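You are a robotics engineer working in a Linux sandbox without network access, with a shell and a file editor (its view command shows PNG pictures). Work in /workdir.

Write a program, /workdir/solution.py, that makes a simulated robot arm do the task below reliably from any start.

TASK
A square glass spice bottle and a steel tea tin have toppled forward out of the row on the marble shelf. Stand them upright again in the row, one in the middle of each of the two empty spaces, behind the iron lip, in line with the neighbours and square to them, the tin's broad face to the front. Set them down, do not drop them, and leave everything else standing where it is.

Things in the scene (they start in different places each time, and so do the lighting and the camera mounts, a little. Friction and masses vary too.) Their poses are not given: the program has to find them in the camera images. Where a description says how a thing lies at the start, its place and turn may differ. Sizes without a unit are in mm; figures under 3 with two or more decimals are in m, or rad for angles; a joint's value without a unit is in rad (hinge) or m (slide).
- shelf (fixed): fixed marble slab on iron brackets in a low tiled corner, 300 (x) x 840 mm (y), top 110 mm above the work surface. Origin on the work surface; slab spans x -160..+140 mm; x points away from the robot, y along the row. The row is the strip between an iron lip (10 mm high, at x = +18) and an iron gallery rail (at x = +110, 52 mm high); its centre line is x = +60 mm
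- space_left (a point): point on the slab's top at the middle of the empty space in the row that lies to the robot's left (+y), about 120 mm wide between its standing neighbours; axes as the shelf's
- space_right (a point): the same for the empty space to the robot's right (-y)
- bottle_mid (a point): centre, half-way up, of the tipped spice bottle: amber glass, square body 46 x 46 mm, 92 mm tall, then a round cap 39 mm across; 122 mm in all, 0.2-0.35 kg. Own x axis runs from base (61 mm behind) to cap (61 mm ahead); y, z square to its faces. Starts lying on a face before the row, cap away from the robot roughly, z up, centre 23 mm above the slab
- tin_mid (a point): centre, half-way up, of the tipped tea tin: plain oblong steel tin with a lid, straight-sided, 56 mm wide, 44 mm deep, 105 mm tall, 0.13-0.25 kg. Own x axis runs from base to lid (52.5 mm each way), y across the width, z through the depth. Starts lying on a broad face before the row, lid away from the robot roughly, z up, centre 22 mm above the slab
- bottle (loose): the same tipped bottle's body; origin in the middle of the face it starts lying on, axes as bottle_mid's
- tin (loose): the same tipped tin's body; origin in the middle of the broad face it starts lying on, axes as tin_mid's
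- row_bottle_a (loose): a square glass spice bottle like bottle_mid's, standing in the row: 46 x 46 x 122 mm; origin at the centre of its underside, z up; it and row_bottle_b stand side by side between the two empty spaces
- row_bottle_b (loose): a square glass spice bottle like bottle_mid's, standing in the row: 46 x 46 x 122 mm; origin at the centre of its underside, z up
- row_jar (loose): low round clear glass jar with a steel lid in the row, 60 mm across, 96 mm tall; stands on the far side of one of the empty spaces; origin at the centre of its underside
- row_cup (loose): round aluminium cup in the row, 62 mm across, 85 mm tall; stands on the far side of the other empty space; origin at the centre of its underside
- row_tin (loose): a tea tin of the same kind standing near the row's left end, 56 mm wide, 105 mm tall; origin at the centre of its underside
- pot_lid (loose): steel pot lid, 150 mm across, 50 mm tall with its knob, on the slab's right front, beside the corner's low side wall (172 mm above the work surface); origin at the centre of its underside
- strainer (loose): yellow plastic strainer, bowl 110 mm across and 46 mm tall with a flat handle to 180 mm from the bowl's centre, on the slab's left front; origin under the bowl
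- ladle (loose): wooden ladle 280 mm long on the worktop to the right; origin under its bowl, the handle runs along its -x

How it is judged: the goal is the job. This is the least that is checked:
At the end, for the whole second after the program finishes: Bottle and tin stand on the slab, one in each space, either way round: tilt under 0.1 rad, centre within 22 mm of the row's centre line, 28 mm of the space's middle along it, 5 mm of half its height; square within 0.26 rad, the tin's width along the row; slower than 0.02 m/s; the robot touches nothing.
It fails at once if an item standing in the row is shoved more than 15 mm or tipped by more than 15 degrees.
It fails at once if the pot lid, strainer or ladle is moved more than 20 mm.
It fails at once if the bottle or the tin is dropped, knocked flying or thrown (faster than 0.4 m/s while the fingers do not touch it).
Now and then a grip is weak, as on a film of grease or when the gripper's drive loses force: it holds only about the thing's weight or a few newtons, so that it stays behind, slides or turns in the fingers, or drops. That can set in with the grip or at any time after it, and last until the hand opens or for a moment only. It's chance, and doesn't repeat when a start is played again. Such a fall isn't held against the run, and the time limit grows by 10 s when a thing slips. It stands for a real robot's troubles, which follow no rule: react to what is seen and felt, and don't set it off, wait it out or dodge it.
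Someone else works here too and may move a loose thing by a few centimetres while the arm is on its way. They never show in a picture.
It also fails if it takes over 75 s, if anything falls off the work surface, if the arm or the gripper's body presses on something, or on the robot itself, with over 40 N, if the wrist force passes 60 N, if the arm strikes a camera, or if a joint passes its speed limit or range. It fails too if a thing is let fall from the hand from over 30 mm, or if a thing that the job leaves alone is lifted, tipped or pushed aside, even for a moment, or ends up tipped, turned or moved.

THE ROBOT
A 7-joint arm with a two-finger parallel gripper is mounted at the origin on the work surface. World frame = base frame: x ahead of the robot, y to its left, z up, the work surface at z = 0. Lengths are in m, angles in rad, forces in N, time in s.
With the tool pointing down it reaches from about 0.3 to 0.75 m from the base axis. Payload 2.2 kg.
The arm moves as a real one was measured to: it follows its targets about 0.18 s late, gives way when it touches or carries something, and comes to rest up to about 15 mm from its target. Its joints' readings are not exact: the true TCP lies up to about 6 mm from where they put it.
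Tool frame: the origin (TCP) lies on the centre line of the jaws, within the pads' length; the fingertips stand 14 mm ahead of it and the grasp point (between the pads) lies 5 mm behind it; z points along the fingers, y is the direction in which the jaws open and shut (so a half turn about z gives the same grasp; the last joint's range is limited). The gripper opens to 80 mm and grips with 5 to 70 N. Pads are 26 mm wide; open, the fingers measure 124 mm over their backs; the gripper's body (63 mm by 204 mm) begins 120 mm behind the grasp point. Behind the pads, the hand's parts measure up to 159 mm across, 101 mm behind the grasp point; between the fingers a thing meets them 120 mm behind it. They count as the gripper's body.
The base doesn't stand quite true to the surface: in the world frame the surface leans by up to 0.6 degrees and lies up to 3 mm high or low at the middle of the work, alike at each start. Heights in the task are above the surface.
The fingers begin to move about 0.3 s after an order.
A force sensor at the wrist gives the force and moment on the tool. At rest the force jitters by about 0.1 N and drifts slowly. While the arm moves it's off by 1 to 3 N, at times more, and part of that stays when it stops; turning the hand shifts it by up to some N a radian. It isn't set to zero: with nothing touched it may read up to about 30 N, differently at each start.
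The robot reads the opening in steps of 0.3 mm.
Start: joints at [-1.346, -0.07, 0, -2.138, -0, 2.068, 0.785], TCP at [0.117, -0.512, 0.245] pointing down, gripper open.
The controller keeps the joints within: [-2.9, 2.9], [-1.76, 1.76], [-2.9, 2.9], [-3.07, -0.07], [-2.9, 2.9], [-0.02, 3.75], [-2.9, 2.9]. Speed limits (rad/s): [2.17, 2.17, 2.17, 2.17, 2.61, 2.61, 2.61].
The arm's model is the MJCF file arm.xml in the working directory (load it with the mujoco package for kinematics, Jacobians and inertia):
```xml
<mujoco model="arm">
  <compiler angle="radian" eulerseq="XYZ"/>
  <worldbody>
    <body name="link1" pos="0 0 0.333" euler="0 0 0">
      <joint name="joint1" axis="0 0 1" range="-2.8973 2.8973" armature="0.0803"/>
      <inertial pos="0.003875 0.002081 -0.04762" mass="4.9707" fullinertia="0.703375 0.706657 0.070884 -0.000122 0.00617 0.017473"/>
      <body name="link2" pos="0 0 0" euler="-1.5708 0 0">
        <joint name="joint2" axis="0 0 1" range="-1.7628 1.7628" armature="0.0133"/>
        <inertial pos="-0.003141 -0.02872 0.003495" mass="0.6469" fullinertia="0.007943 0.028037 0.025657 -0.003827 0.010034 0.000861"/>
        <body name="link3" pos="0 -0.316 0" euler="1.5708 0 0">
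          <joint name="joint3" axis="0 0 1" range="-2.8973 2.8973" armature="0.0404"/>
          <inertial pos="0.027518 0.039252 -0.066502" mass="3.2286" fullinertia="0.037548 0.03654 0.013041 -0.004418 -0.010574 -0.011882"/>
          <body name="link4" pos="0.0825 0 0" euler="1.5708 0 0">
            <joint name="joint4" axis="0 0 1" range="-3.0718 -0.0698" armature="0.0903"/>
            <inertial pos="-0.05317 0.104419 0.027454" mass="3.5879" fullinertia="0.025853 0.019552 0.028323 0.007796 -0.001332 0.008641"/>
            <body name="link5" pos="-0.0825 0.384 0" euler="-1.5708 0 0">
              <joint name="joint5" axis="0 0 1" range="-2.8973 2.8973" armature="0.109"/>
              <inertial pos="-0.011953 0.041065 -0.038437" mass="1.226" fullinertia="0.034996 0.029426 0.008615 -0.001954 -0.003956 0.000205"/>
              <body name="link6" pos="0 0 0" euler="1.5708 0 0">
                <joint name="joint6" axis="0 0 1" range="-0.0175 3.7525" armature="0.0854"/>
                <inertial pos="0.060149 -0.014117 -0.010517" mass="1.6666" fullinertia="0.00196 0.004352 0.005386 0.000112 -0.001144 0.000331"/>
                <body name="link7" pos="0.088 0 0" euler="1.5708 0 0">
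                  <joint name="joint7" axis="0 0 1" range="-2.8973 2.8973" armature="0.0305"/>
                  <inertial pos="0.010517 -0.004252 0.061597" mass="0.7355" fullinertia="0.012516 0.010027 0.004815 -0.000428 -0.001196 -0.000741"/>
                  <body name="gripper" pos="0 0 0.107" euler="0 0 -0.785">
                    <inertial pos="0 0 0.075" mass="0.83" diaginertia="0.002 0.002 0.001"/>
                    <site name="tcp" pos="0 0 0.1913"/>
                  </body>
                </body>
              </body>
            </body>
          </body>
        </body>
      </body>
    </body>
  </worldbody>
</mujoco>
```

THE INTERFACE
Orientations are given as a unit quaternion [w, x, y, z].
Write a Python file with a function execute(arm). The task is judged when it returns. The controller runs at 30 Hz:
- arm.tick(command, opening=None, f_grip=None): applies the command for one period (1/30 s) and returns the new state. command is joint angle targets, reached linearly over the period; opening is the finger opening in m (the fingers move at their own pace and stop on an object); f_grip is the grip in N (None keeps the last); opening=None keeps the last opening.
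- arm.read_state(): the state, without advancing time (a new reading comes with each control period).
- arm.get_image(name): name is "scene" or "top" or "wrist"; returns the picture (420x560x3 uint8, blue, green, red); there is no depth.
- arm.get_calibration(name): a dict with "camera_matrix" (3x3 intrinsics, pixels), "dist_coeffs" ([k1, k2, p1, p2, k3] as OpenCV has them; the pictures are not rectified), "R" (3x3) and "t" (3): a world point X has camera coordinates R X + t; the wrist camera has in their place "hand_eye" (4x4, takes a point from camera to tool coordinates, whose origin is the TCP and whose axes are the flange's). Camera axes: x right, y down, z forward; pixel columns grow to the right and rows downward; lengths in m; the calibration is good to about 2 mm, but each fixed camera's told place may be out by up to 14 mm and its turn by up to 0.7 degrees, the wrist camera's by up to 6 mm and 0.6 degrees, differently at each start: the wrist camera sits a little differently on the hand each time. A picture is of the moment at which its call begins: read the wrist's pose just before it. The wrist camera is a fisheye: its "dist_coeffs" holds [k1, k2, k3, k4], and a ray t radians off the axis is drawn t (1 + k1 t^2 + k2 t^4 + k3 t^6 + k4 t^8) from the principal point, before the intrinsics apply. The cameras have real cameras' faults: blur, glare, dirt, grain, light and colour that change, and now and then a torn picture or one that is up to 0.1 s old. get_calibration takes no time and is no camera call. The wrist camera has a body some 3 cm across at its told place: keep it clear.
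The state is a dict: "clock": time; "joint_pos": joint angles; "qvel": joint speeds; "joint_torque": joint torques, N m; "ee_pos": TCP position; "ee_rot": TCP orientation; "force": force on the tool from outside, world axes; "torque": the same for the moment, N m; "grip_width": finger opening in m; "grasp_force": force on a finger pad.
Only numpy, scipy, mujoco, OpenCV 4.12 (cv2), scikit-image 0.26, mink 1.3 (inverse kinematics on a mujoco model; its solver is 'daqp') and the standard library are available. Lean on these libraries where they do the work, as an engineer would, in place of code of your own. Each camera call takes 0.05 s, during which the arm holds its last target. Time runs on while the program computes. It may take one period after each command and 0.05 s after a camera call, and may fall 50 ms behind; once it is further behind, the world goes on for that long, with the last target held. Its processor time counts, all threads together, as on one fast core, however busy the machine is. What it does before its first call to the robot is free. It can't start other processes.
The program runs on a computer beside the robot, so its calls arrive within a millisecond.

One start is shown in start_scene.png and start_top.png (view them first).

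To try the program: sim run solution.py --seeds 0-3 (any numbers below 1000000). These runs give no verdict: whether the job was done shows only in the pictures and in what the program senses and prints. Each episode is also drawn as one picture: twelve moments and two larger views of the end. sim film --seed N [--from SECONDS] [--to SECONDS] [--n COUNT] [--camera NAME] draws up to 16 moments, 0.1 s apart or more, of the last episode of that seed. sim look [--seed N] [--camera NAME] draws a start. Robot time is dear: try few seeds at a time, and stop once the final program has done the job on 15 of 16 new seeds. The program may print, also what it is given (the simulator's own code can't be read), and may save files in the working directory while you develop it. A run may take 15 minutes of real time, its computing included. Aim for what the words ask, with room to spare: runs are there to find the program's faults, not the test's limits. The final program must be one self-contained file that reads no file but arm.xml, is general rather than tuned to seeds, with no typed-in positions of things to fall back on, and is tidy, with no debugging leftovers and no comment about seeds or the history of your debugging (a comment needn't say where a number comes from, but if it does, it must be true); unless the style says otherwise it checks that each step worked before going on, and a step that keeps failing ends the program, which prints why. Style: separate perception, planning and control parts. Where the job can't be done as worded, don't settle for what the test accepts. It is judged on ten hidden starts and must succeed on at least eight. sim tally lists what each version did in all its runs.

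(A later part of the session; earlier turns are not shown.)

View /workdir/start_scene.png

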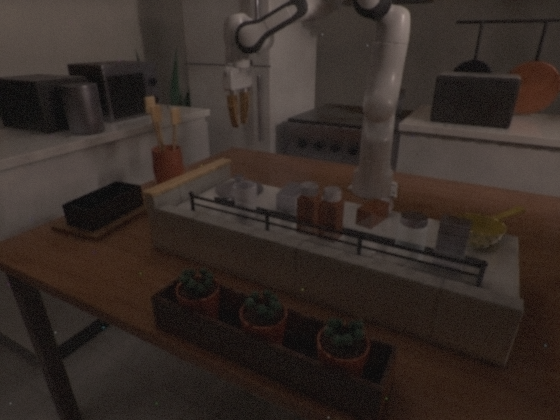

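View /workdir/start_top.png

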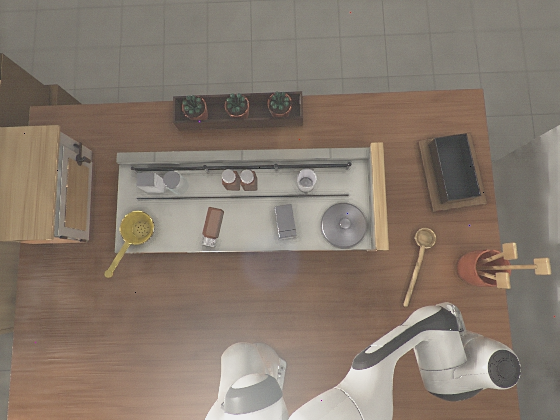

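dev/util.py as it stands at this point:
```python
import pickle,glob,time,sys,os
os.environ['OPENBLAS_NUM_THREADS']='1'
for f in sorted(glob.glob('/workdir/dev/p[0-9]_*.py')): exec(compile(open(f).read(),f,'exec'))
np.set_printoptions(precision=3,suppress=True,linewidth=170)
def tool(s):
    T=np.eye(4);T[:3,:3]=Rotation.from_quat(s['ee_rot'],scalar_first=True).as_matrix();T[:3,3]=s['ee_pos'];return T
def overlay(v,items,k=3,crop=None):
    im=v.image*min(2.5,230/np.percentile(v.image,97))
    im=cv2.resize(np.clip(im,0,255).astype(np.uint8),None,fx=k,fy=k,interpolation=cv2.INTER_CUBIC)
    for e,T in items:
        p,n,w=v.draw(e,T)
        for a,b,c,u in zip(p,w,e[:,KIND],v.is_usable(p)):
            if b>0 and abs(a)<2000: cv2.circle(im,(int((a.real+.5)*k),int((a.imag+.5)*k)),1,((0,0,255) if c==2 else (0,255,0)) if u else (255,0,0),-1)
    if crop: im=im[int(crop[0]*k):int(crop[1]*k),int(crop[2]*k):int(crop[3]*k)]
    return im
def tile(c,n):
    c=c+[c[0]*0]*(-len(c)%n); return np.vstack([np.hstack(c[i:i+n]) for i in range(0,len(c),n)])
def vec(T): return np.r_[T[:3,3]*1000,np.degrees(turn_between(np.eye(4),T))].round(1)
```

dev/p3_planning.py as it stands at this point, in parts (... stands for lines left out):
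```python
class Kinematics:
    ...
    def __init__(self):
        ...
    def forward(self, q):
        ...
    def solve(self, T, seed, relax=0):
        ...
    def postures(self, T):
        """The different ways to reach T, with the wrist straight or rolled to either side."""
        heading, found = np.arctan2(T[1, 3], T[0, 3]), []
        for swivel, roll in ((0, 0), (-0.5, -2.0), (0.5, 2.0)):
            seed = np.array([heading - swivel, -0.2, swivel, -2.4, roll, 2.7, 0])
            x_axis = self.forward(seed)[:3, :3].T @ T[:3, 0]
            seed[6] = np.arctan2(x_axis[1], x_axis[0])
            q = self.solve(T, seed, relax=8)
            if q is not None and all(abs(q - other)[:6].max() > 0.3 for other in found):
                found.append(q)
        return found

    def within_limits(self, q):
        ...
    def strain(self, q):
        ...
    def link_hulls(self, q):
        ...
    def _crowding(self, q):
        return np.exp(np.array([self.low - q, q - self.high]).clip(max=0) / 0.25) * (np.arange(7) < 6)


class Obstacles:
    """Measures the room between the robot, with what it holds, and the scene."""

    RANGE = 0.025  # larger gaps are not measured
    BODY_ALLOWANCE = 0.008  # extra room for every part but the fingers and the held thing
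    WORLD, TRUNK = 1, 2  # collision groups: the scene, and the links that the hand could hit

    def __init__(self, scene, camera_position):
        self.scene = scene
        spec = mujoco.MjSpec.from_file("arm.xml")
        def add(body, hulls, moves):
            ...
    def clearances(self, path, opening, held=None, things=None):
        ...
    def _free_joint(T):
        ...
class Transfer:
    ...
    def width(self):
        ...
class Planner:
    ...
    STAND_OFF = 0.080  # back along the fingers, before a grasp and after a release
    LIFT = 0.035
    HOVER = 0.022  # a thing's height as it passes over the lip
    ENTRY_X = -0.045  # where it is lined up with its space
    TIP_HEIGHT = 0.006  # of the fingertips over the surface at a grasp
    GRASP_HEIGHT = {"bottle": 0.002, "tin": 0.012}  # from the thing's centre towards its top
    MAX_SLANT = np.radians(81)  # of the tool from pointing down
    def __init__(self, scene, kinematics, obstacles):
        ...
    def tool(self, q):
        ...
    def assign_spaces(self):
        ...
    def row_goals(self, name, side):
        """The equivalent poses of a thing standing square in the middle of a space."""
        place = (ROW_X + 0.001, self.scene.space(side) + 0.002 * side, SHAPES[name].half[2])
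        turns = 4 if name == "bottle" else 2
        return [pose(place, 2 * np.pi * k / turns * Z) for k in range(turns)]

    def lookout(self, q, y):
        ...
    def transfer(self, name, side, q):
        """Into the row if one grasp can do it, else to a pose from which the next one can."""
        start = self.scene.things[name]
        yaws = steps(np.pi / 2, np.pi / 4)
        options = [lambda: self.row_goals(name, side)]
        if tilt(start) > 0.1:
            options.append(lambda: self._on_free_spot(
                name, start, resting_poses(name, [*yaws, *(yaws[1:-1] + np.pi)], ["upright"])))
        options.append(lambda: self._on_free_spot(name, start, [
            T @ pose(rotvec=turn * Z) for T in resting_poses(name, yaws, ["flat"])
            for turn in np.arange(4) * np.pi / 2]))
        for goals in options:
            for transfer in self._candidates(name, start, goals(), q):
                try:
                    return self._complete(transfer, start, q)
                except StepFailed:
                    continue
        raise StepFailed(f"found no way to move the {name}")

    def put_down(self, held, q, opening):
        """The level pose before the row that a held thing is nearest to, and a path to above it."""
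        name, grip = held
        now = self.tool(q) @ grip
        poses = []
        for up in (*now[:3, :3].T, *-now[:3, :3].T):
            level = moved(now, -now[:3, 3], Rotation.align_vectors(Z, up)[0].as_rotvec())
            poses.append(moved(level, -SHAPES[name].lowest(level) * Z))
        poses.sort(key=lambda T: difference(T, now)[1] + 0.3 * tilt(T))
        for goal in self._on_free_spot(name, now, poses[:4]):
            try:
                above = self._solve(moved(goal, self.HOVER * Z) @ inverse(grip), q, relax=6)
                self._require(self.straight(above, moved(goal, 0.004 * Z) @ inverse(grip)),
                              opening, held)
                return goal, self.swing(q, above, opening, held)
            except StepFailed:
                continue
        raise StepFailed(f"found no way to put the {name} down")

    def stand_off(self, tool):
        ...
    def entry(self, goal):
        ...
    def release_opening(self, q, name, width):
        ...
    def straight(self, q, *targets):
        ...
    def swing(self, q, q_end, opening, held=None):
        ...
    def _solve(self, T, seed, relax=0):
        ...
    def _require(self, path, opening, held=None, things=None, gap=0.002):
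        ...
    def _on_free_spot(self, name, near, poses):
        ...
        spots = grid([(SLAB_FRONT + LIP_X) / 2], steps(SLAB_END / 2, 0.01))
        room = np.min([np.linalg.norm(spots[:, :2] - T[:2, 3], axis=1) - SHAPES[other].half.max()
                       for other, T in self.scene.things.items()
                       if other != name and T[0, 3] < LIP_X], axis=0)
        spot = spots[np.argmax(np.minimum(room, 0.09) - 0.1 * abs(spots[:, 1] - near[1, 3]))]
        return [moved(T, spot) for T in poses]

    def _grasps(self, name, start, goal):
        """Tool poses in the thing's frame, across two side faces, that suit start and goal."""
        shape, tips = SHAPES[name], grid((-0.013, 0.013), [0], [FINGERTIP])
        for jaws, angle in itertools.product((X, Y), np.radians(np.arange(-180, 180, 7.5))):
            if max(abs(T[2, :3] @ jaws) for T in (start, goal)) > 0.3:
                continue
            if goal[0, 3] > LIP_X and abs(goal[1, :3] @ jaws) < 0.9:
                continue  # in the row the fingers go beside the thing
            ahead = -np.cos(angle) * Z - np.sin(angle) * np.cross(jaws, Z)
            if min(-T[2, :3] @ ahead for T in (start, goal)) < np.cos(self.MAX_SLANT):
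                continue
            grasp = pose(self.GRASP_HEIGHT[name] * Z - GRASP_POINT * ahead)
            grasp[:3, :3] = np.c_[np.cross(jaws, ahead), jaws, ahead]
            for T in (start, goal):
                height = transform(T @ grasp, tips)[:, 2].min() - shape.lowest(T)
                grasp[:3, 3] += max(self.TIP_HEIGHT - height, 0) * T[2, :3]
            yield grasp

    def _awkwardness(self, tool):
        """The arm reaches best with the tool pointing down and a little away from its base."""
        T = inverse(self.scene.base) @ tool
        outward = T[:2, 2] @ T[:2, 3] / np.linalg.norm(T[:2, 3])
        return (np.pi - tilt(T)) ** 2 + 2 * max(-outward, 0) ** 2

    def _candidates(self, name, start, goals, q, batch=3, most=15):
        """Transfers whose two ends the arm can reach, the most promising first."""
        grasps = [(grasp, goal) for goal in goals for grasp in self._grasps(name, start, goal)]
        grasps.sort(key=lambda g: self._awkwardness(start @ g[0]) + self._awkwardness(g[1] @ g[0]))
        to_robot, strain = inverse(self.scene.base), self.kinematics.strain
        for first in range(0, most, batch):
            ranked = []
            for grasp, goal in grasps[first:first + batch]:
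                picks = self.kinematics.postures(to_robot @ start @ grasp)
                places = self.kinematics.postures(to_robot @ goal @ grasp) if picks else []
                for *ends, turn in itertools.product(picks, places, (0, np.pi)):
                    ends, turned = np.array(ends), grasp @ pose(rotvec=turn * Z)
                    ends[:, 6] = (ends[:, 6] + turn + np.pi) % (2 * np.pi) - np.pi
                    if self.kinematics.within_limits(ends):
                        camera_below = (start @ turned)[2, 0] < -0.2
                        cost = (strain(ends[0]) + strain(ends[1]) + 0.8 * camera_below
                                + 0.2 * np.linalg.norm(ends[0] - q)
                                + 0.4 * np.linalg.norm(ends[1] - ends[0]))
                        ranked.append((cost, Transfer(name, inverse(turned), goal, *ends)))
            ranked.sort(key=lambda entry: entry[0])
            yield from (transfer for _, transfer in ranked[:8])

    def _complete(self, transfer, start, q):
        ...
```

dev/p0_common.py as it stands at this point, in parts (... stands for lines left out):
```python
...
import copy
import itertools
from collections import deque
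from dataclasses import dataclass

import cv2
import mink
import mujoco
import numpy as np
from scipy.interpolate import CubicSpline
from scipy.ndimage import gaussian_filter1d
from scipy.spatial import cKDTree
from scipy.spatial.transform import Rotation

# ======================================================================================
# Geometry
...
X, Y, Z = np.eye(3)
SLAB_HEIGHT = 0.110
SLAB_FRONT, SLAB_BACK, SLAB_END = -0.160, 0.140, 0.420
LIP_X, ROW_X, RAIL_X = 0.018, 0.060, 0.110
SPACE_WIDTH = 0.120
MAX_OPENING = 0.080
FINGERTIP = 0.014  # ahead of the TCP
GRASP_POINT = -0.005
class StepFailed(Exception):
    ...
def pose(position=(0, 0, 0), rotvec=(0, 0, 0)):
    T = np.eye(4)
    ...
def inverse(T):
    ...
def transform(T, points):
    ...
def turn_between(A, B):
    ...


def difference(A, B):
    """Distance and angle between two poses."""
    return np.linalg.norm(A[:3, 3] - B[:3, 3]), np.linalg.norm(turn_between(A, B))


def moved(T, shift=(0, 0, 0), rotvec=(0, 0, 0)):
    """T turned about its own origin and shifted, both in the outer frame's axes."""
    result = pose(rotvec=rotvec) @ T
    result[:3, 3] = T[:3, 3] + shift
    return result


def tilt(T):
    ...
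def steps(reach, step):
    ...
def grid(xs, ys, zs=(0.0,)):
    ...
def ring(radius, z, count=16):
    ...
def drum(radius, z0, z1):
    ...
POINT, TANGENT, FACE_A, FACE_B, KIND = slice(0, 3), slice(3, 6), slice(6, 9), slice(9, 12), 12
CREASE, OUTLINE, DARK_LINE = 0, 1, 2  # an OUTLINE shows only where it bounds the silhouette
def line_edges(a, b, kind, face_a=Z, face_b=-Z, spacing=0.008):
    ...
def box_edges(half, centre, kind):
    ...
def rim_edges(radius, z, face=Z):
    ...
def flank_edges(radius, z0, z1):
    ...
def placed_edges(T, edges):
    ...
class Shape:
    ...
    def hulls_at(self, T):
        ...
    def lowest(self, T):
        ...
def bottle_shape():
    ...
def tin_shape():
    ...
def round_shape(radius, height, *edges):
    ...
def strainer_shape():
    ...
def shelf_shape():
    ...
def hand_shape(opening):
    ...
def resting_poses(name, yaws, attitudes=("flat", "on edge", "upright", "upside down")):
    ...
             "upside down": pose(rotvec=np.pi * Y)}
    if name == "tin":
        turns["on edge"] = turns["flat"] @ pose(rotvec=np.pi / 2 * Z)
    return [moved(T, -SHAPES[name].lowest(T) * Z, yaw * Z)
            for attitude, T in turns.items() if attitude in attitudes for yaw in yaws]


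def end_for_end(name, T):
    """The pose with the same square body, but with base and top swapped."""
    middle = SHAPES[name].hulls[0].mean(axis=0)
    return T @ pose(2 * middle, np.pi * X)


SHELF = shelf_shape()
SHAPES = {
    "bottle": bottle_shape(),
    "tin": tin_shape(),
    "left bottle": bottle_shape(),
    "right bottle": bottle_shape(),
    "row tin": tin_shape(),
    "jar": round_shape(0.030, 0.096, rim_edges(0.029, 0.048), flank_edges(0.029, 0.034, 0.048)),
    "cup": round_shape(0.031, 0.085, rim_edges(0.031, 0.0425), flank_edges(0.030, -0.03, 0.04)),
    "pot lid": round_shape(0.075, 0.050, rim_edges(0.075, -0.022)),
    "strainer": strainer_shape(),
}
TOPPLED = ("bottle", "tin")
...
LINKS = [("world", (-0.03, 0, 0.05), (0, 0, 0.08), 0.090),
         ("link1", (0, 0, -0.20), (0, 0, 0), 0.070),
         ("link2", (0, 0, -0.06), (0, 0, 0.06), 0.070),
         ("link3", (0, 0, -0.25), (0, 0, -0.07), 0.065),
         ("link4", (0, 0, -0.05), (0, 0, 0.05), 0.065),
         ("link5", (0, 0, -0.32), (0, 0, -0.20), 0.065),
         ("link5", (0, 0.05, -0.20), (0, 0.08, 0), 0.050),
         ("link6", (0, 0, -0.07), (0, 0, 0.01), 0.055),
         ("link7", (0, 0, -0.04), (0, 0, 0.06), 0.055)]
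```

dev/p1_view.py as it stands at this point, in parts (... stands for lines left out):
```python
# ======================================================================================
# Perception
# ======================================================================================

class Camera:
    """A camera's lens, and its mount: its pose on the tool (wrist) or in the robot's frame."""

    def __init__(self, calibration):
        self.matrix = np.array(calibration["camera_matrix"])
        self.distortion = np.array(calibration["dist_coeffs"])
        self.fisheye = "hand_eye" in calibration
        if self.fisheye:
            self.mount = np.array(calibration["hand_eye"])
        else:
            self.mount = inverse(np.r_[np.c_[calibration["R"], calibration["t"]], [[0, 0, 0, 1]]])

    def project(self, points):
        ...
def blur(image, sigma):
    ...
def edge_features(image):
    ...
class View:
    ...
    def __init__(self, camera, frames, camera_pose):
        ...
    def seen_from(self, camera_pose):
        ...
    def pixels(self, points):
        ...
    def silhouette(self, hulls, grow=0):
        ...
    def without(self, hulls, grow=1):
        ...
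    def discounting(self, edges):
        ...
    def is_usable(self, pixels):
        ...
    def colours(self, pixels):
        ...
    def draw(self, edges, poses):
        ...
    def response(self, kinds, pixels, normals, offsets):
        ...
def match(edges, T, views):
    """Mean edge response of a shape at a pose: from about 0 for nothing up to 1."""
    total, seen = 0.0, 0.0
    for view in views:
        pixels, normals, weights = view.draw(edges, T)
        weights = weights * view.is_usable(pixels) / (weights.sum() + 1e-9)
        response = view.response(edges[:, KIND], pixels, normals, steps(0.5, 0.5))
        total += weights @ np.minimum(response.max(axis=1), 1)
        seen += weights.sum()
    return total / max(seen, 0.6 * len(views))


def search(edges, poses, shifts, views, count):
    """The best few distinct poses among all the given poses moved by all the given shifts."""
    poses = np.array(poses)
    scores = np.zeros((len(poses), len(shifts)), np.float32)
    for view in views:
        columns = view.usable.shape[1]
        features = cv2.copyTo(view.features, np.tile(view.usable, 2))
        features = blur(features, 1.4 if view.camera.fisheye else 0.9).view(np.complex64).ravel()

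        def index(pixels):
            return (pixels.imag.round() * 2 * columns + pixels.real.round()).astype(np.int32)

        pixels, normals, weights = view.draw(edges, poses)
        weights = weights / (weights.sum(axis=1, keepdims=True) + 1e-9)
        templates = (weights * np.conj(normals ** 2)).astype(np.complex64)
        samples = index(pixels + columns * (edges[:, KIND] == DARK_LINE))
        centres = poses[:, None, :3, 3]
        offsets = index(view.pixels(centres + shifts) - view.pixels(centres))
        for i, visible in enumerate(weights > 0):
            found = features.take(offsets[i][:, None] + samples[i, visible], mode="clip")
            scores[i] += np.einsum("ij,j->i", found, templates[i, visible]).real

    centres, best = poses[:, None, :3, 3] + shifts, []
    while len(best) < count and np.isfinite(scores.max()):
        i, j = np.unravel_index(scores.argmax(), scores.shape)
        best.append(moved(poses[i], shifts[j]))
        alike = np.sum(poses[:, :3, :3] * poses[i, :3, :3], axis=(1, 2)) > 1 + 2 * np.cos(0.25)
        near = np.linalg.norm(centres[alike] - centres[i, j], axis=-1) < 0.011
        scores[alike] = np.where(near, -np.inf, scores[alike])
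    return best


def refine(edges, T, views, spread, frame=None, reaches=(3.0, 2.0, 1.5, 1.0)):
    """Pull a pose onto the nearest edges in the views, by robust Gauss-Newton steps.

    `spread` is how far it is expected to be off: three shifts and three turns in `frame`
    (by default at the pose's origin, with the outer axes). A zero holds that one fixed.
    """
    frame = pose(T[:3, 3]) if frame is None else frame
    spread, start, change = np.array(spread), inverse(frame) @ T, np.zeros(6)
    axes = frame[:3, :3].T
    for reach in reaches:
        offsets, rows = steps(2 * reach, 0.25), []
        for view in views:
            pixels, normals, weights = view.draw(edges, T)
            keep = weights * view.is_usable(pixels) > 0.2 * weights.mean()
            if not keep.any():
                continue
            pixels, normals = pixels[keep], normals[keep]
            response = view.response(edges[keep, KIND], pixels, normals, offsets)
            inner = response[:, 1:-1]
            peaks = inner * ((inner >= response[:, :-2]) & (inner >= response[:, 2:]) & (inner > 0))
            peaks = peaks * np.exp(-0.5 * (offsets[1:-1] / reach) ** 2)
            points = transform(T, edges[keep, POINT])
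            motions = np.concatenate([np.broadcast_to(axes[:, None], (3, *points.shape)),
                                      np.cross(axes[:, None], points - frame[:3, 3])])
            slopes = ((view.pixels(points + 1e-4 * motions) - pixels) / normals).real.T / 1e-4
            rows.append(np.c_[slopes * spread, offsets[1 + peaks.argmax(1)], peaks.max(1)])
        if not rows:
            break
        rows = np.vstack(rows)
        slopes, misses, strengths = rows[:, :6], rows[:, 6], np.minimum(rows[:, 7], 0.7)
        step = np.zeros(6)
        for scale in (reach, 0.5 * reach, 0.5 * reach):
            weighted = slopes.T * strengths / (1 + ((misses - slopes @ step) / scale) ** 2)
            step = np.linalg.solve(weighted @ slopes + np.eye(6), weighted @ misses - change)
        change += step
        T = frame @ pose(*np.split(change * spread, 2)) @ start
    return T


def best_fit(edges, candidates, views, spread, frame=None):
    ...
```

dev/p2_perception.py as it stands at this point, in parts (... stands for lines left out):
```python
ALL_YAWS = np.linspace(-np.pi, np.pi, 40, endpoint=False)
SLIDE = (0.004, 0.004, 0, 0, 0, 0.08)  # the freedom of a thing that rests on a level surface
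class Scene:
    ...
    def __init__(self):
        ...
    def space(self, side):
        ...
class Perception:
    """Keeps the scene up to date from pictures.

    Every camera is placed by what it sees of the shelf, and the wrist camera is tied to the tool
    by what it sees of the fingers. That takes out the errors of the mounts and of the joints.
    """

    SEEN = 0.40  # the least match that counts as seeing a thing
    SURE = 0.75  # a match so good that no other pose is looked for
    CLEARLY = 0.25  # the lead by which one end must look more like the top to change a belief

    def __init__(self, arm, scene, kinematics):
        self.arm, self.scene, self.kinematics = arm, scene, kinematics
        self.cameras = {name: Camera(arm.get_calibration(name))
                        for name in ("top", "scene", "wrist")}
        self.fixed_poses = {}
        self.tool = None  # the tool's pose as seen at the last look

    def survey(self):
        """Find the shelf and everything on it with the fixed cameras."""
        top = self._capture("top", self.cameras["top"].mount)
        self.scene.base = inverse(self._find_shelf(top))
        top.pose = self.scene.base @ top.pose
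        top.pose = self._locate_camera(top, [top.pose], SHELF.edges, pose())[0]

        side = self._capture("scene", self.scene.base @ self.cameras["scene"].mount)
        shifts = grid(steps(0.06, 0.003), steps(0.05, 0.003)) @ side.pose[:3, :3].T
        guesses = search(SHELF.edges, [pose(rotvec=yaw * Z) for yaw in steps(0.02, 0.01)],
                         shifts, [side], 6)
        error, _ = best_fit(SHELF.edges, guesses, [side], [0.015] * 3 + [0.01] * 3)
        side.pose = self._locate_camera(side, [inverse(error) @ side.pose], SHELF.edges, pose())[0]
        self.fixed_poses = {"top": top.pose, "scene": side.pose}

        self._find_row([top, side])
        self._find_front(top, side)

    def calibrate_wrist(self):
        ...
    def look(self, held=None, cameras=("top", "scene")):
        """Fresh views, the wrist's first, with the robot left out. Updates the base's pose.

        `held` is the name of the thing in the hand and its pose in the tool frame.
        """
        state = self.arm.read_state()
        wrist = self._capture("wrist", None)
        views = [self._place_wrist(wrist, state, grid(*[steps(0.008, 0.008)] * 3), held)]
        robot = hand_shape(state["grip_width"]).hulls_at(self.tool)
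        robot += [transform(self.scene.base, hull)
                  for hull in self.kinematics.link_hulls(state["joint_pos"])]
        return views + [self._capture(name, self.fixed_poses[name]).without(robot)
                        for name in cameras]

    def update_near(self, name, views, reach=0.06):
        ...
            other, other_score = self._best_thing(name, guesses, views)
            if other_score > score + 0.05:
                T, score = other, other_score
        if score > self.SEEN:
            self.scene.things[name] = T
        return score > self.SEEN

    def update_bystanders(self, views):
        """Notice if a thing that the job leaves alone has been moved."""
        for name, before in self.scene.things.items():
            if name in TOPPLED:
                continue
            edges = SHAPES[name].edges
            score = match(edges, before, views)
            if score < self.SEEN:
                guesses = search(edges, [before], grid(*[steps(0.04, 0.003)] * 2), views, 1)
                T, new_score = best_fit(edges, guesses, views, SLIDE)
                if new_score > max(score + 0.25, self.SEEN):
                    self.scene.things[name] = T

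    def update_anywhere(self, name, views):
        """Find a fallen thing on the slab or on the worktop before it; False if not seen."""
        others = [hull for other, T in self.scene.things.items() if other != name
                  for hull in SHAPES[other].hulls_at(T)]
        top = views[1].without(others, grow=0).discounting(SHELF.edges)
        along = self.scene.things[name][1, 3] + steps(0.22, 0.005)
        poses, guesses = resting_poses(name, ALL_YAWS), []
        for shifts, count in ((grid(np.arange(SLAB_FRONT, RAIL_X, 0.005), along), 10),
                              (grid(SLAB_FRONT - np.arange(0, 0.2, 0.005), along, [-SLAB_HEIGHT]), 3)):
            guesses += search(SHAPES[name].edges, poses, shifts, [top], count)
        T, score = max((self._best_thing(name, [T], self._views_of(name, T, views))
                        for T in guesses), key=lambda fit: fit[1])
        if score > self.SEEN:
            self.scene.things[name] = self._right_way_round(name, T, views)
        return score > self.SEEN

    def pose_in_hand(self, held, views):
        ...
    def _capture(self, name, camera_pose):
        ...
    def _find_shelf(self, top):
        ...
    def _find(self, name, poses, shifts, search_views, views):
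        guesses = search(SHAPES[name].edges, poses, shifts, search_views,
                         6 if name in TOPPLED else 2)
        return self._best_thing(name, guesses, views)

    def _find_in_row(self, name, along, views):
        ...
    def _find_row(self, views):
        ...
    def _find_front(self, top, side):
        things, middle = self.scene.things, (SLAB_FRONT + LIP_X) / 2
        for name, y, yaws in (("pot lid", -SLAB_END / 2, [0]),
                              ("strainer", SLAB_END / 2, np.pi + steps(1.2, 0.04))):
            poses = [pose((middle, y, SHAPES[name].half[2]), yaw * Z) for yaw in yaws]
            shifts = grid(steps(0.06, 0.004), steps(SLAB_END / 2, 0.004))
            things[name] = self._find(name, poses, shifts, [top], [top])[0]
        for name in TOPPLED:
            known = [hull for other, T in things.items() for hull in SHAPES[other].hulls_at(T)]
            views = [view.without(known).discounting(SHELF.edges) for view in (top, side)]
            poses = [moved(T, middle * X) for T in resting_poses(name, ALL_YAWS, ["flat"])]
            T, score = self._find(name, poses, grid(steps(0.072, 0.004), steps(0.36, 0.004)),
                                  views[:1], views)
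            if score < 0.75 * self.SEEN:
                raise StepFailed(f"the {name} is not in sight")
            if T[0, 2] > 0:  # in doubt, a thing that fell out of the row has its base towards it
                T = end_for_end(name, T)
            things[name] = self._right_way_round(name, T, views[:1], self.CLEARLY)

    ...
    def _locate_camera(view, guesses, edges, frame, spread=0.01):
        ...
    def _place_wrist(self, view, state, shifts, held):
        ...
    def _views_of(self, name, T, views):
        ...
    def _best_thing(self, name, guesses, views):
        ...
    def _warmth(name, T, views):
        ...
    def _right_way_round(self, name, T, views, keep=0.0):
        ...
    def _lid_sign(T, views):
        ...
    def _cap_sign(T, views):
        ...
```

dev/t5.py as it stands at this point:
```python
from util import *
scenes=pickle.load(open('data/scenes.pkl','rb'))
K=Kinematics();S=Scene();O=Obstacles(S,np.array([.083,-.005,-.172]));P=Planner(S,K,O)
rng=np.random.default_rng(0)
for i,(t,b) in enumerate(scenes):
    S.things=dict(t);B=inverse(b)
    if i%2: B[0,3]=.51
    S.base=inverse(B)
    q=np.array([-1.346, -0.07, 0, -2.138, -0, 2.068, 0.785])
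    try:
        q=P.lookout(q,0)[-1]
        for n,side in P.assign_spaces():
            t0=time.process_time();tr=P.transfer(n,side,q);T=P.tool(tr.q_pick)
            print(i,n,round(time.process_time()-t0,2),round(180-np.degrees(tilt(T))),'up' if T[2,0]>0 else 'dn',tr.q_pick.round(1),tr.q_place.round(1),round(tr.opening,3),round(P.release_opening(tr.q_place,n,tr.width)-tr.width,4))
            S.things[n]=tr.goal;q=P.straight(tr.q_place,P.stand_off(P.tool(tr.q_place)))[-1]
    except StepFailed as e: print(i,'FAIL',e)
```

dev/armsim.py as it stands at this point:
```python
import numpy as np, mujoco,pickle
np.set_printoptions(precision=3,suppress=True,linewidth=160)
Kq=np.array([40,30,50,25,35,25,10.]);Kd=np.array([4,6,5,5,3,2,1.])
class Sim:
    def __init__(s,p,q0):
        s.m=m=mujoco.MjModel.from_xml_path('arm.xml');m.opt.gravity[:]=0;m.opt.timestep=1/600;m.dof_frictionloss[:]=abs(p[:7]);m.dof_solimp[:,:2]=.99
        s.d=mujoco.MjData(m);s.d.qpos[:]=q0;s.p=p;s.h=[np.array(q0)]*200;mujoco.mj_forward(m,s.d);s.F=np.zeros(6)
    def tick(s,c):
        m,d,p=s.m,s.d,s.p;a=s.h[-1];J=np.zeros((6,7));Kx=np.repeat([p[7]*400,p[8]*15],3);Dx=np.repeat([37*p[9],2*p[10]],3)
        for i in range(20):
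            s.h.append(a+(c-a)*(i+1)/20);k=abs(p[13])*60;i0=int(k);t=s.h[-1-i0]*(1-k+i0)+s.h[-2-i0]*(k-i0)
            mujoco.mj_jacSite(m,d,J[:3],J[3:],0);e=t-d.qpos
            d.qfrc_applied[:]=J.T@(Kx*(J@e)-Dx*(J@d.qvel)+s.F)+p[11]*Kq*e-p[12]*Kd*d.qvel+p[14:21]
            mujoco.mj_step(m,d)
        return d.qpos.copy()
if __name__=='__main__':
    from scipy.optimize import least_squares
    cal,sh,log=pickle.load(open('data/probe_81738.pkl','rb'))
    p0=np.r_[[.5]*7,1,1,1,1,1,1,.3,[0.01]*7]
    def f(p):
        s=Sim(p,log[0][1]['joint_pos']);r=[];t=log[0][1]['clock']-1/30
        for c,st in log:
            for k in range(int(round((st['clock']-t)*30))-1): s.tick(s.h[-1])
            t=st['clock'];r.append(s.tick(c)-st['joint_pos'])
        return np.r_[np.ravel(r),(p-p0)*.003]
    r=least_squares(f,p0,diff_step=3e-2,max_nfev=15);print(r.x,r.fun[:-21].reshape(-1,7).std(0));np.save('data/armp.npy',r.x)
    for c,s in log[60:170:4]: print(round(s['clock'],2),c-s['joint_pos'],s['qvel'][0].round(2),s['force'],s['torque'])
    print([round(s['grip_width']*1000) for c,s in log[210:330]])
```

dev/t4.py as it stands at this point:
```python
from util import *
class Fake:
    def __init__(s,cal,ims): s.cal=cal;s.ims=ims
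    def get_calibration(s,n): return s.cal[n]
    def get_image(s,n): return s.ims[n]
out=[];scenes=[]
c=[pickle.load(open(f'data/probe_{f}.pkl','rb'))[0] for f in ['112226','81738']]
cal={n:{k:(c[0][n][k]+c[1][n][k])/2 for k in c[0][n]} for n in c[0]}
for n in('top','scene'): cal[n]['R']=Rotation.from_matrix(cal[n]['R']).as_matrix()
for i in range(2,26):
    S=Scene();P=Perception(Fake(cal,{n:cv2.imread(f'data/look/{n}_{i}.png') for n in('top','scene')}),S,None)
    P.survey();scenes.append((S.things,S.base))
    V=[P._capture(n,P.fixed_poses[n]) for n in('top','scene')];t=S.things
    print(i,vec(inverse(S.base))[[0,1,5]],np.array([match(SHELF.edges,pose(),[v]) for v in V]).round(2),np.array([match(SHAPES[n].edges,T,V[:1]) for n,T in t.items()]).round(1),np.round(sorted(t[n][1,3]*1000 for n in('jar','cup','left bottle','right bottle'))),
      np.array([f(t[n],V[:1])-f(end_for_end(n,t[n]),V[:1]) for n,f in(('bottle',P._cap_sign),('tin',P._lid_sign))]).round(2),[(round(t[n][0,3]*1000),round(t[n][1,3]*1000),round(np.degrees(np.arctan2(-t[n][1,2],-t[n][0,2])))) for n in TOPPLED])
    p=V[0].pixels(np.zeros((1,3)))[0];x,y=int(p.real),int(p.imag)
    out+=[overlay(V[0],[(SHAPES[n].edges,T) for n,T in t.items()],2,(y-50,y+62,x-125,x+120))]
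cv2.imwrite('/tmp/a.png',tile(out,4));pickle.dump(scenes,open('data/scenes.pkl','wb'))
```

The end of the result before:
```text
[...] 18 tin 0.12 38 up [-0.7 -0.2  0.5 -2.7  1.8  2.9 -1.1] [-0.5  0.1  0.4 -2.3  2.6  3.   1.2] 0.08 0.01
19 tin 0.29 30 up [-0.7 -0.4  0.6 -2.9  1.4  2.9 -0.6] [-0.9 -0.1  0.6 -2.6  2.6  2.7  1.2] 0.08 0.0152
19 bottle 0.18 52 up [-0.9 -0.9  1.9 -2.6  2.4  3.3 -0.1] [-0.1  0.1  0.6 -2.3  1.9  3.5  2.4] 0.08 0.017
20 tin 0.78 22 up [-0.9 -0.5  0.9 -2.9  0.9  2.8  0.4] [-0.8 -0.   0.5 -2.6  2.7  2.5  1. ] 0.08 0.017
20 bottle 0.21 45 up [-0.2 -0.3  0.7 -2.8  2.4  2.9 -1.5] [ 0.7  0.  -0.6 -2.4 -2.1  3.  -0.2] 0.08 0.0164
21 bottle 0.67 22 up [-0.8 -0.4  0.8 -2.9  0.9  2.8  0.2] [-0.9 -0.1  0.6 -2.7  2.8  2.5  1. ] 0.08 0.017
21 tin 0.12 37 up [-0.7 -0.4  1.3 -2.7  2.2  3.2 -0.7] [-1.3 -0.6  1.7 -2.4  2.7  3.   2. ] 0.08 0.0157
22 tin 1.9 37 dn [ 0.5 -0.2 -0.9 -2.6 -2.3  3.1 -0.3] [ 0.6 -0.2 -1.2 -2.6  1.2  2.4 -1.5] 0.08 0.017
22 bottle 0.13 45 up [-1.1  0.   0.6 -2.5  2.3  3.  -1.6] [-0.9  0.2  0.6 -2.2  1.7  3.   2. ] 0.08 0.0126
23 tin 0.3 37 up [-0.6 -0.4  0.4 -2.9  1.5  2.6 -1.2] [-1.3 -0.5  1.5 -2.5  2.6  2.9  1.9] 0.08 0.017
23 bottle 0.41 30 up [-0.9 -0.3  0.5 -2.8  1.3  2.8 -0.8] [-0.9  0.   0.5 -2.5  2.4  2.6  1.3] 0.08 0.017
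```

```bash
cd /workdir; python3 - <<'E'
s=open('dev/p3_planning.py').read()
s=s.replace("((0, 0), (-0.5, -2.0), (0.5, 2.0))","((0, 0), (-0.5, -2.0), (0.5, 2.0), (-1.5, -2.4), (1.5, 2.4))")
s=s.replace("[heading - swivel, -0.2, swivel,","[heading - swivel, -0.3, swivel,")
s=s.replace("RANGE = 0.025","RANGE = 0.030")
a=s.index('        start = self.scene.things[name]\n        yaws');b=s.index('    def put_down')
s=s[:a]+'''        start, in_row = self.scene.things[name], self.row_goals(name, side)
        for goals in itertools.chain([in_row], self._stopovers(name, start)):
            for transfer in self._candidates(name, start, goals, q, 12 if goals is in_row else 3):
                try:
                    return self._complete(transfer, start, q)
                except StepFailed:
                    continue
        raise StepFailed(f"found no way to move the {name}")

'''+s[b:]
s=s.replace('''    def _grasps(''','''    def _stopovers(self, name, start):
        """Sets of equivalent poses before the row from which a thing is easier to stand up."""
        def alike(attitude, *yaws):
            poses = [T @ pose(rotvec=turn * Z) for T in resting_poses(name, yaws, [attitude])
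                     for turn in symmetries(name)]
            return [T for T in self._on_free_spot(name, start, poses)
                    if np.any(np.array(difference(T, start)) > (0.04, 0.3))]

        aside = -np.copysign(np.pi / 3, start[1, 2])  # its top to one side, where there is room
        if abs(start[2, 0]) > 0.5 or name == "bottle":
            yield alike("flat", aside)
            yield alike("flat", -aside)
        if tilt(start) > 0.1:
            yield alike("upright", 0, np.pi / 2)
            yield alike("upright", -np.pi / 4, np.pi / 4)
        for yaw in (aside, -aside, 0, np.pi):
            yield alike("flat", yaw)

    def _grasps(''')
s=s.replace("goals, q, batch=3, most=15","goals, q, most, batch=3")
s=s.replace('''        turns = 4 if name == "bottle" else 2
        return [pose(place, 2 * np.pi * k / turns * Z) for k in range(turns)]''','''        return [pose(place, turn * Z) for turn in symmetries(name)]''')
open('dev/p3_planning.py','w').write(s)
s=open('dev/p0_common.py').read()
s=s.replace('''def end_for_end''','''def symmetries(name):
    """The turns about its own z that leave the bottle or the tin looking the same."""
    return np.linspace(0, 2 * np.pi, 4 if name == "bottle" else 2, endpoint=False)


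def end_for_end''')
open('dev/p0_common.py','w').write(s)
s=open('dev/p1_view.py').read()
s=s.replace('''    def __init__(self, calibration):
''','''    def __init__(self, calibration, trust=1.0):
        self.trust = trust  # the weight of its pictures among the others
''')
s=s.replace("weights = weights * view.is_usable(pixels) / (weights.sum() + 1e-9)","weights = view.camera.trust * weights * view.is_usable(pixels) / (weights.sum() + 1e-9)")
s=s.replace("0.6 * len(views)","0.5 * sum(view.camera.trust for view in views)")
s=s.replace("weights = weights / (weights.sum(axis=1","weights = view.camera.trust * weights / (weights.sum(axis=1")
s=s.replace("offsets[1 + peaks.argmax(1)], peaks.max(1)])","offsets[1 + peaks.argmax(axis=1)],\n                              view.camera.trust * peaks.max(axis=1)])")
open('dev/p1_view.py','w').write(s)
s=open('dev/p2_perception.py').read()
s=s.replace('''{name: Camera(arm.get_calibration(name))
                        for name in ("top", "scene", "wrist")}''','''{name: Camera(arm.get_calibration(name), trust)
                        for name, trust in (("top", 1.0), ("scene", 0.5), ("wrist", 1.0))}''')
s=s.replace("6 if name in TOPPLED else 2","8 if name in TOPPLED else 2")
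s=s.replace("SEEN = 0.40","SEEN = 0.30").replace("SURE = 0.75","SURE = 0.62").replace("0.75 * self.SEEN","self.SEEN")
open('dev/p2_perception.py','w').write(s)
E
cat > dev/p4_control.py <<'E'


# ======================================================================================
# Control
# ======================================================================================

class Controller:
    """Follows joint paths closely in spite of the arm's lag and friction, and works the fingers."""

    PERIOD = 1 / 30
    LEAD = 5  # periods by which the targets run ahead of where the arm should be
    GAIN, INTEGRAL_GAIN, MAX_BIAS = 0.8, 5.0, 0.06
    JOINT_SPEEDS = 0.62 * np.array([2.17] * 4 + [2.61] * 3)
    GRIP_FORCE = 45.0
    TOUCH_FORCE = 4.0

    def __init__(self, arm, kinematics):
        self.arm, self.kinematics = arm, kinematics
        self.state = arm.read_state()
        self.q = np.array(self.state["joint_pos"])  # where the arm is meant to be
        self.command = self.q.copy()
        self.bias = np.zeros(7)
        self.forces = deque([self.state["force"]], maxlen=16)
        self.gripped_width = None

    def follow(self, path, speed, force_limit=14.0, tolerance=0.002):
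        """Go along a path with the TCP at up to `speed`. Stops at a bump or a lost thing."""
        for _ in self._track(path, speed):
            if np.linalg.norm(self._force(3) - self.forces[0]) > force_limit:
                self._give_way()
                raise StepFailed("the hand bumped into something")
            if self.gripped_width and self.state["grip_width"] < self.gripped_width - 0.012:
                self._give_way()
                raise StepFailed("it slipped out of the fingers")
        for _ in range(15):
            here, wanted = map(self.kinematics.forward, (self.state["joint_pos"], self.q))
            if difference(here, wanted)[0] < tolerance and abs(self.state["qvel"]).max() < 0.02:
                break
            self._step(self.q, self.q)
        self.hold(3)  # a picture can be this much older than its call

    def lower(self, path, speed=0.022):
        """Go down along a path until something pushes back; False if nothing did."""
        self.hold(3)
        start = self._force(4)[2]
        for _ in self._track(path, speed):
            if self._force(3)[2] - start > self.TOUCH_FORCE:
                self._give_way()
                return True
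        self.hold(4)
        return False

    def close(self):
        """Grip, and return the width of what is held."""
        self._move_fingers(0.0)
        self.gripped_width = self.state["grip_width"]
        return self.gripped_width

    def open(self, opening, wait=True):
        self.gripped_width = None
        if wait:
            self._move_fingers(opening)
        else:
            self._tick(self.command, opening)

    def is_holding(self):
        return self.gripped_width is not None and self.state["grip_width"] > 0.03

    def hold(self, periods):
        for _ in range(periods):
            self._tick(self.command)

    def _move_fingers(self, opening):
        widths = []
        for _ in range(60):
            self._tick(self.command, opening)
            widths.append(self.state["grip_width"])
            if len(widths) > 15 and np.ptp(widths[-5:]) < 0.0005:
                break

    def _force(self, periods):
        return np.mean(list(self.forces)[-periods:], axis=0)

    def _timed(self, path, speed):
        """The path sampled once a period, within the speed limits and with smooth ends."""
        path = np.array(path)
        points = np.array([self.kinematics.forward(q)[:3, 3] for q in path])
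        durations = np.maximum(np.linalg.norm(np.diff(points, axis=0), axis=1) / speed,
                               np.max(abs(np.diff(path, axis=0)) / self.JOINT_SPEEDS, axis=1))
        knots = np.r_[0, np.cumsum(durations + 1e-3)]
        ramp = np.interp(speed, (0.02, 0.3), (3, 9))  # periods
        times = np.arange(-ramp, knots[-1] / self.PERIOD + ramp + 1) * self.PERIOD
        times = gaussian_filter1d(times.clip(0, knots[-1]), ramp / 2, mode="nearest", truncate=2)
        return gaussian_filter1d(PchipInterpolator(knots, path)(times), 1.5, axis=0, mode="nearest")

    def _track(self, path, speed):
        """Move along a path, yielding after each period."""
        samples = self._timed(path, speed)
        self.hold(1)
        self.forces.extend([self.state["force"]] * self.forces.maxlen)
        for i, q in enumerate(samples):
            self._step(q, samples[min(i + 1 + self.LEAD, 2 * i + 1, len(samples) - 1)])
            yield
        self.q = np.array(path[-1])

    def _step(self, q, q_ahead):
        error = q - self.state["joint_pos"]
        self.bias += self.INTEGRAL_GAIN * self.PERIOD * error.clip(-0.02, 0.02)
        self.bias = self.bias.clip(-self.MAX_BIAS, self.MAX_BIAS)
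        self._tick(q_ahead + self.GAIN * error + self.bias)

    def _give_way(self):
        """Stop where the arm is now."""
        target = self.state["joint_pos"] + self.bias
        for _ in range(6):
            self._tick(target)
        self.q = np.array(self.state["joint_pos"])

    def _tick(self, command, opening=None):
        most = 1.35 * self.JOINT_SPEEDS * self.PERIOD
        command = np.clip(command, self.kinematics.low - 0.06, self.kinematics.high + 0.06)
        self.command = self.command + np.clip(command - self.command, -most, most)
        self.state = self.arm.tick(self.command, opening, self.GRIP_FORCE)
        self.forces.append(self.state["force"])
E
sed -i 's/import CubicSpline/import PchipInterpolator/' dev/p0_common.py
cat > dev/p5_task.py <<'E'


# ======================================================================================
# Task
# ======================================================================================

class Task:
    ATTEMPTS = 5  # picks of one thing, counting those that only turn it

    def __init__(self, arm):
        self.arm, self.scene = arm, Scene()
        kinematics = Kinematics()
        self.eyes = Perception(arm, self.scene, kinematics)
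        obstacles = Obstacles(self.scene, self.eyes.cameras["wrist"].mount[:3, 3])
        self.planner = Planner(self.scene, kinematics, obstacles)
        self.control = Controller(arm, kinematics)
        self.held = None  # the name of the thing in the hand and its pose in the tool frame

    def run(self):
        self.eyes.survey()
        self.control.follow(self.planner.lookout(self.control.q, 0.0), 0.45, tolerance=0.01)
        self.eyes.calibrate_wrist()
        views = self.eyes.look()
        self.eyes.update_row(views[0])
        for name in TOPPLED:
            if not self.eyes.update_near(name, views):
                self._find_again(name)
        for name, side in self.planner.assign_spaces():
            self._stand_in_row(name, side)

    def report(self, text):
        print(f"{self.arm.read_state()['clock']:5.1f} s: {text}")

    def _stand_in_row(self, name, side):
        for _ in range(self.ATTEMPTS):
            try:
                transfer = self._reach(name, side)
                self._pick(transfer)
                self._carry(transfer)
                self._place(transfer.goal)
            except StepFailed as failure:
                self.report(f"{name}: {failure}")
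                self._recover(name)
            if self._is_in_place(name, side):
                self.report(f"the {name} stands in the {'left' if side > 0 else 'right'} space")
                return
        raise StepFailed(f"the {name} is not in its place after {self.ATTEMPTS} attempts")

    def _is_in_place(self, name, side):
        errors = [difference(self.scene.things[name], goal)
                  for goal in self.planner.row_goals(name, side)]
        return any(distance < 0.014 and angle < 0.15 for distance, angle in errors)

    def _reach(self, name, side):
        """Bring the open hand before the thing; plans again if it has been moved meanwhile."""
        for _ in range(3):
            planned_for = dict(self.scene.things)
            transfer = self.planner.transfer(name, side, self.control.q)
            self.control.open(transfer.opening, wait=False)
            self.control.follow(transfer.reach, 0.35)
            views = self.eyes.look()
            self.eyes.update_bystanders(views, name)
            if not self.eyes.update_near(name, views):
                raise StepFailed("it is no longer where it was")
            if all(close(T, self.scene.things[other], 0.010, 0.15)
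                   for other, T in planned_for.items()):
                return transfer
            self.report("something has been moved")
        raise StepFailed("things keep being moved")

    def _pick(self, transfer):
        name = transfer.name
        for _ in range(3):
            expected = self.scene.things[name]
            grasp = expected @ inverse(transfer.grip)
            self._go(self.planner.stand_off(grasp), grasp, speed=0.10, force_limit=8.0)
            self.eyes.update_near(name, self.eyes.look(cameras=["top"]), reach=0.04)
            if close(expected, self.scene.things[name], 0.009, 0.2):
                break
        else:
            raise StepFailed("it is not between the fingers")

        width = self.control.close()
        self.held = name, transfer.grip
        if abs(width - transfer.width) > 0.005:
            raise StepFailed(f"the fingers closed to {1000 * width:.0f} mm")
        self._go(moved(grasp, self.planner.LIFT * Z), speed=0.08)
        if not self._check_grip(0.014, 0.2):
            raise StepFailed("it slid in the fingers as it was lifted")

    def _carry(self, transfer):
        """Turn the thing low over the slab and line it up with its goal."""
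        width = self.control.gripped_width
        self.control.follow(self.planner.swing(self.control.q, transfer.q_entry, width, self.held),
                            0.25)
        if not self._check_grip(0.008, 0.12):
            self.report(f"{transfer.name}: it has moved in the fingers")
            path = self.planner.line_up(self.held, transfer.goal, self.control.q, width)
            self.control.follow(path, 0.15)
            if not self._check_grip(0.008, 0.12):
                raise StepFailed("it keeps sliding in the fingers")

    def _place(self, goal):
        name, grasp = self.held[0], inverse(self.held[1])
        self._go(self.planner.entry(goal) @ grasp, moved(goal, self.planner.HOVER * Z) @ grasp,
                 speed=0.12, force_limit=7.0)
        self._set_down(goal)
        if not self.eyes.update_near(name, self.eyes.look(), reach=0.03):
            raise StepFailed("it is not where it was set down")

    def _set_down(self, goal):
        """Lower the held thing until it rests level on the slab, let go and draw back."""
        name = self.held[0]
        for _ in range(3):
            below = moved(goal, -0.010 * Z) @ inverse(self.held[1])
            touched = self.control.lower(self.planner.straight(self.control.q, below))
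            self._check_grip()
            T = self.eyes.tool @ self.held[1]
            if difference(T, goal)[1] < 0.17 and SHAPES[name].lowest(T) < (0.007 if touched else 0.003):
                break
            self.report(f"{name}: it does not rest level on the slab yet")
            self._go(moved(self._tool(), self.planner.HOVER * Z),
                     moved(goal, self.planner.HOVER * Z) @ inverse(self.held[1]), speed=0.08)
        else:
            raise StepFailed("it will not rest level on the slab")
        self.scene.things[name] = moved(goal, (T - goal)[:3, 3] * (1, 1, 0))
        self._let_go()

    def _let_go(self):
        name, self.held = self.held[0], None
        width = self.control.state["grip_width"]
        self.control.open(self.planner.release_opening(self.control.q, name, width))
        self._go(self.planner.stand_off(self._tool()), speed=0.10)

    def _recover(self, name):
        """Empty the hand without dropping anything, and find out where the thing is."""
        self.control.hold(10)
        if self.held and self.control.is_holding():
            self._check_grip()
            goal, path = self.planner.put_down(self.held, self.control.q,
                                               self.control.state["grip_width"])
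            self.control.follow(path, 0.15)
            self._set_down(goal)
        self.held = None
        self.control.open(MAX_OPENING)
        if not self.eyes.update_near(name, self.eyes.look()):
            self._find_again(name)

    def _find_again(self, name):
        side = -np.sign(self.scene.things[name][1, 3])
        self.control.follow(self.planner.lookout(self.control.q, 0.3 * side), 0.4, tolerance=0.01)
        if not self.eyes.update_anywhere(name, self.eyes.look()):
            raise StepFailed(f"the {name} cannot be found")

    def _check_grip(self, distance=np.inf, angle=np.inf):
        """Look where the thing is in the hand now; False if it has slid or turned too far."""
        name, before = self.held
        self.held = name, self.eyes.pose_in_hand(self.held, self.eyes.look(self.held))
        return close(before, self.held[1], distance, angle)

    def _tool(self):
        return self.planner.tool(self.control.q)

    def _go(self, *targets, **options):
        self.control.follow(self.planner.straight(self.control.q, *targets), **options)


def execute(arm):
    cv2.setNumThreads(1)
    task = Task(arm)
    try:
        task.run()
    except StepFailed as failure:
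        task.report(f"stopped: {failure}")
E
python3 - <<'E'
s=open('dev/p0_common.py').read()
s=s.replace('''def moved(''','''def close(A, B, distance, angle):
    return np.all(np.less(difference(A, B), (distance, angle)))


def moved(''')
open('dev/p0_common.py','w').write(s)
s=open('dev/p3_planning.py').read()
s=s.replace('''            return [T for T in self._on_free_spot(name, start, poses)
                    if np.any(np.array(difference(T, start)) > (0.04, 0.3))]''','''            return [T for T in self._on_free_spot(name, start, poses)
                    if not close(T, start, 0.04, 0.3)]''')
s=s.replace('''    def put_down(''','''    def line_up(self, held, goal, q, opening):
        """A path that lines a thing up with its goal again after it has moved in the fingers."""
        grasp = inverse(held[1])
        q_entry = self._solve(self.entry(goal) @ grasp, q, relax=6)
        self._require(self.straight(q_entry, moved(goal, self.HOVER * Z) @ grasp,
                                    moved(goal, 0.004 * Z) @ grasp), opening + 0.010, held)
        return self.swing(q, q_entry, opening, held)

    def put_down(''')
open('dev/p3_planning.py','w').write(s)
s=open('dev/p2_perception.py').read()
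s=s.replace("self.fixed_poses = {}","self.first_views = {}  # of the fixed cameras, with the arm out of the way")
s=s.replace('self.fixed_poses = {"top": top.pose, "scene": side.pose}','self.first_views = {"top": top, "scene": side}')
s=s.replace("self.fixed_poses[name]","self.first_views[name].pose")
a=s.index('    def update_bystanders');b=s.index('    def update_anywhere')
s=s[:a]+'''    def update_row(self, wrist):
        """Fit the spaces' neighbours again, now also to the wrist camera's closer view."""
        for name in ("left bottle", "right bottle", "jar", "cup"):
            before = self.scene.things[name]
            views = self._views_of(name, before, [wrist, *self.first_views.values()])
            guesses = search(SHAPES[name].edges, [pose(before[:3, 3])],
                             grid(steps(0.008, 0.002), steps(0.02, 0.002)), views, 2)
            self.scene.things[name] = self._best_thing(name, guesses, views)[0]

    def update_bystanders(self, views, target):
        """Notice if a thing near the target, or beside a space, has clearly been moved."""
        for name, before in self.scene.things.items():
            edges = SHAPES[name].edges
            if name == target or difference(before, self.scene.things[target])[0] > 0.22:
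                continue
            score = match(edges, before, views)
            if score < self.SEEN:
                guesses = search(edges, [moved(before, rotvec=yaw * Z) for yaw in steps(0.4, 0.13)],
                                 grid(*[steps(0.05, 0.003)] * 2), views, 2)
                T, new_score = self._best_thing(name, guesses, self._views_of(name, before, views))
                taken = any(close(T, other, 0.03, np.inf)
                            for other in self.scene.things.values() if other is not before)
                if new_score > max(score, self.SEEN) + 0.2 and not taken:
                    self.scene.things[name] = T

'''+s[b:]
open('dev/p2_perception.py','w').write(s)
E
sed -i 's/P.fixed_poses\[n\]/P.first_views[n].pose/' dev/t3.py dev/t4.py
cat > dev/t6.py <<'E'
from util import *
from armsim import Sim
scenes=pickle.load(open('data/scenes.pkl','rb'))
K=Kinematics();S=Scene();O=Obstacles(S,np.array([.083,-.005,-.172]));P=Planner(S,K,O)
class A:
    def __init__(s,p): s.s=Sim(p,[-1.346, -0.07, 0, -2.138, -0, 2.068, 0.785]);s.n=0;s.log=[];s.v=0
    def read_state(s): return dict(joint_pos=s.s.d.qpos.copy(),qvel=s.s.d.qvel.copy(),force=np.zeros(3),grip_width=.08)
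    def tick(s,c,o=None,f=None): s.log.append(s.s.tick(c));s.v=max(s.v,max(abs(s.s.d.qvel)/([2.17]*4+[2.61]*3)));return s.read_state()
for lead,g,ki in [(5,.8,5),(5,0,3),(5,1.5,8),(4,1.5,8),(5,2.5,10),(4,2.5,16)]:
  Controller.LEAD,Controller.GAIN,Controller.INTEGRAL_GAIN=lead,g,ki;R=[]
  for i in (0,2,4,8):
    S.things,S.base=dict(scenes[i][0]),scenes[i][1];a=A(np.load('data/armp.npy'));C=Controller(a,K);r=[]
    def go(path,v):
        a.log=[];C.follow(path,v);pp=np.array([K.forward(q)[:3,3] for q in PchipInterpolator(np.arange(len(path)),path)(np.linspace(0,len(path)-1,600))]);x=np.array([K.forward(q)[:3,3] for q in a.log])
        r.append((len(x)/30,cKDTree(pp).query(x)[0].max()*1000,np.linalg.norm(x[-1]-pp[-1])*1000))
    go(P.lookout(C.q,0),.45);n,sd=P.assign_spaces()[0];t=P.transfer(n,sd,C.q);go(t.reach,.35);G=inverse(t.grip);T=S.things[n]@G
    go(P.straight(C.q,T),.1);a.s.F[2]=-3;go(P.straight(C.q,moved(T,.035*Z)),.08);go(P.swing(C.q,t.q_entry,t.width,(n,t.grip)),.25);go(P.straight(C.q,moved(t.goal,.022*Z)@G),.12);go(P.straight(C.q,t.goal@G),.022);a.s.F[2]=0;go(P.straight(C.q,P.stand_off(t.goal@G)),.1);R.append(r)
  print(lead,g,ki,round(a.v,2));print(np.max(R,0).T.round(1))
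E
python3 dev/t6.py; python3 dev/t5.py | awk '$3>0.6 || /FAIL/'
```

```text
5 0.8 5 0.68
[[ 2.8  3.2  1.8  1.4  3.   1.9  1.9  1.8]
 [16.5 25.4 15.4  6.9 12.4  9.8  4.   7.8]
 [ 2.2  2.9  3.4  3.   3.6  4.   2.1  4. ]]
5 0 3 0.76
[[ 2.8  3.2  1.8  1.4  3.   1.9  1.9  1.8]
 [21.4 37.5 20.2 17.9 22.2 12.2  7.8 11.6]
 [ 2.9 14.5 16.1  5.1 11.7  8.6  2.4  8.8]]
5 1.5 8 1.79
[[  2.8   3.2   1.8   1.4   3.    1.9   1.9   1.8]
 [ 49.5 126.6 169.4 109.5 173.9 213.8 209.6 173.6]
 [ 47.9  93.8  35.7  62.8 135.6 138.5  98.3 173.6]]
4 1.5 8 1.64
[[  2.8   3.2   1.8   1.4   3.    1.9   1.9   1.8]
 [ 31.9  63.9 162.4 136.  167.  177.8 224.7 159.4]
 [ 34.   48.8 119.8 136.  145.5 177.8  70.1 123.7]]
5 2.5 10 2.52
[[  2.8   3.2   1.8   1.4   3.    1.9   1.9   1.8]
 [249.4 284.8 259.6 199.2 329.  366.  323.1 329.3]
 [210.6 159.2 207.  132.7 323.7 252.6 152.9 203.2]]
4 2.5 16 2.5
[[  2.8   3.2   1.8   1.4   3.    1.9   1.9   1.8]
 [248.4 297.5 333.4 311.3 350.4 233.6 237.2 393. ]
 [180.2 161.5 266.  177.  199.4 180.2 168.6 261.4]]
1 bottle 0.68 30 up [-0.4 -0.4  0.1 -2.9 -1.   3.1  1.9] [-1.6 -0.5  1.4 -2.6  2.6  2.5  1.6] 0.08 0.0208
3 tin 0.92 8 dn [-0.  -0.1 -0.  -2.5  0.   2.2  0.8] [ 0.  -0.1 -0.1 -2.5  0.1  2.3  1.7] 0.08 0.01
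15 bottle 0.77 22 up [ 0.7 -0.5 -0.8 -2.9 -1.   2.8  1.5] [ 0.8 -0.  -0.5 -2.6 -2.6  2.5  0.5] 0.08 0.0187
20 tin 0.67 23 up [-0.9 -0.5  1.  -2.9  0.9  2.8  0.4] [-0.8 -0.   0.6 -2.6  2.7  2.5  1. ] 0.08 0.0202
21 bottle 1.02 8 dn [-0.2 -0.1 -0.  -2.4  0.   2.2  0.8] [-0.2 -0.1 -0.1 -2.5  0.1  2.3  1.6] 0.08 0.01
```

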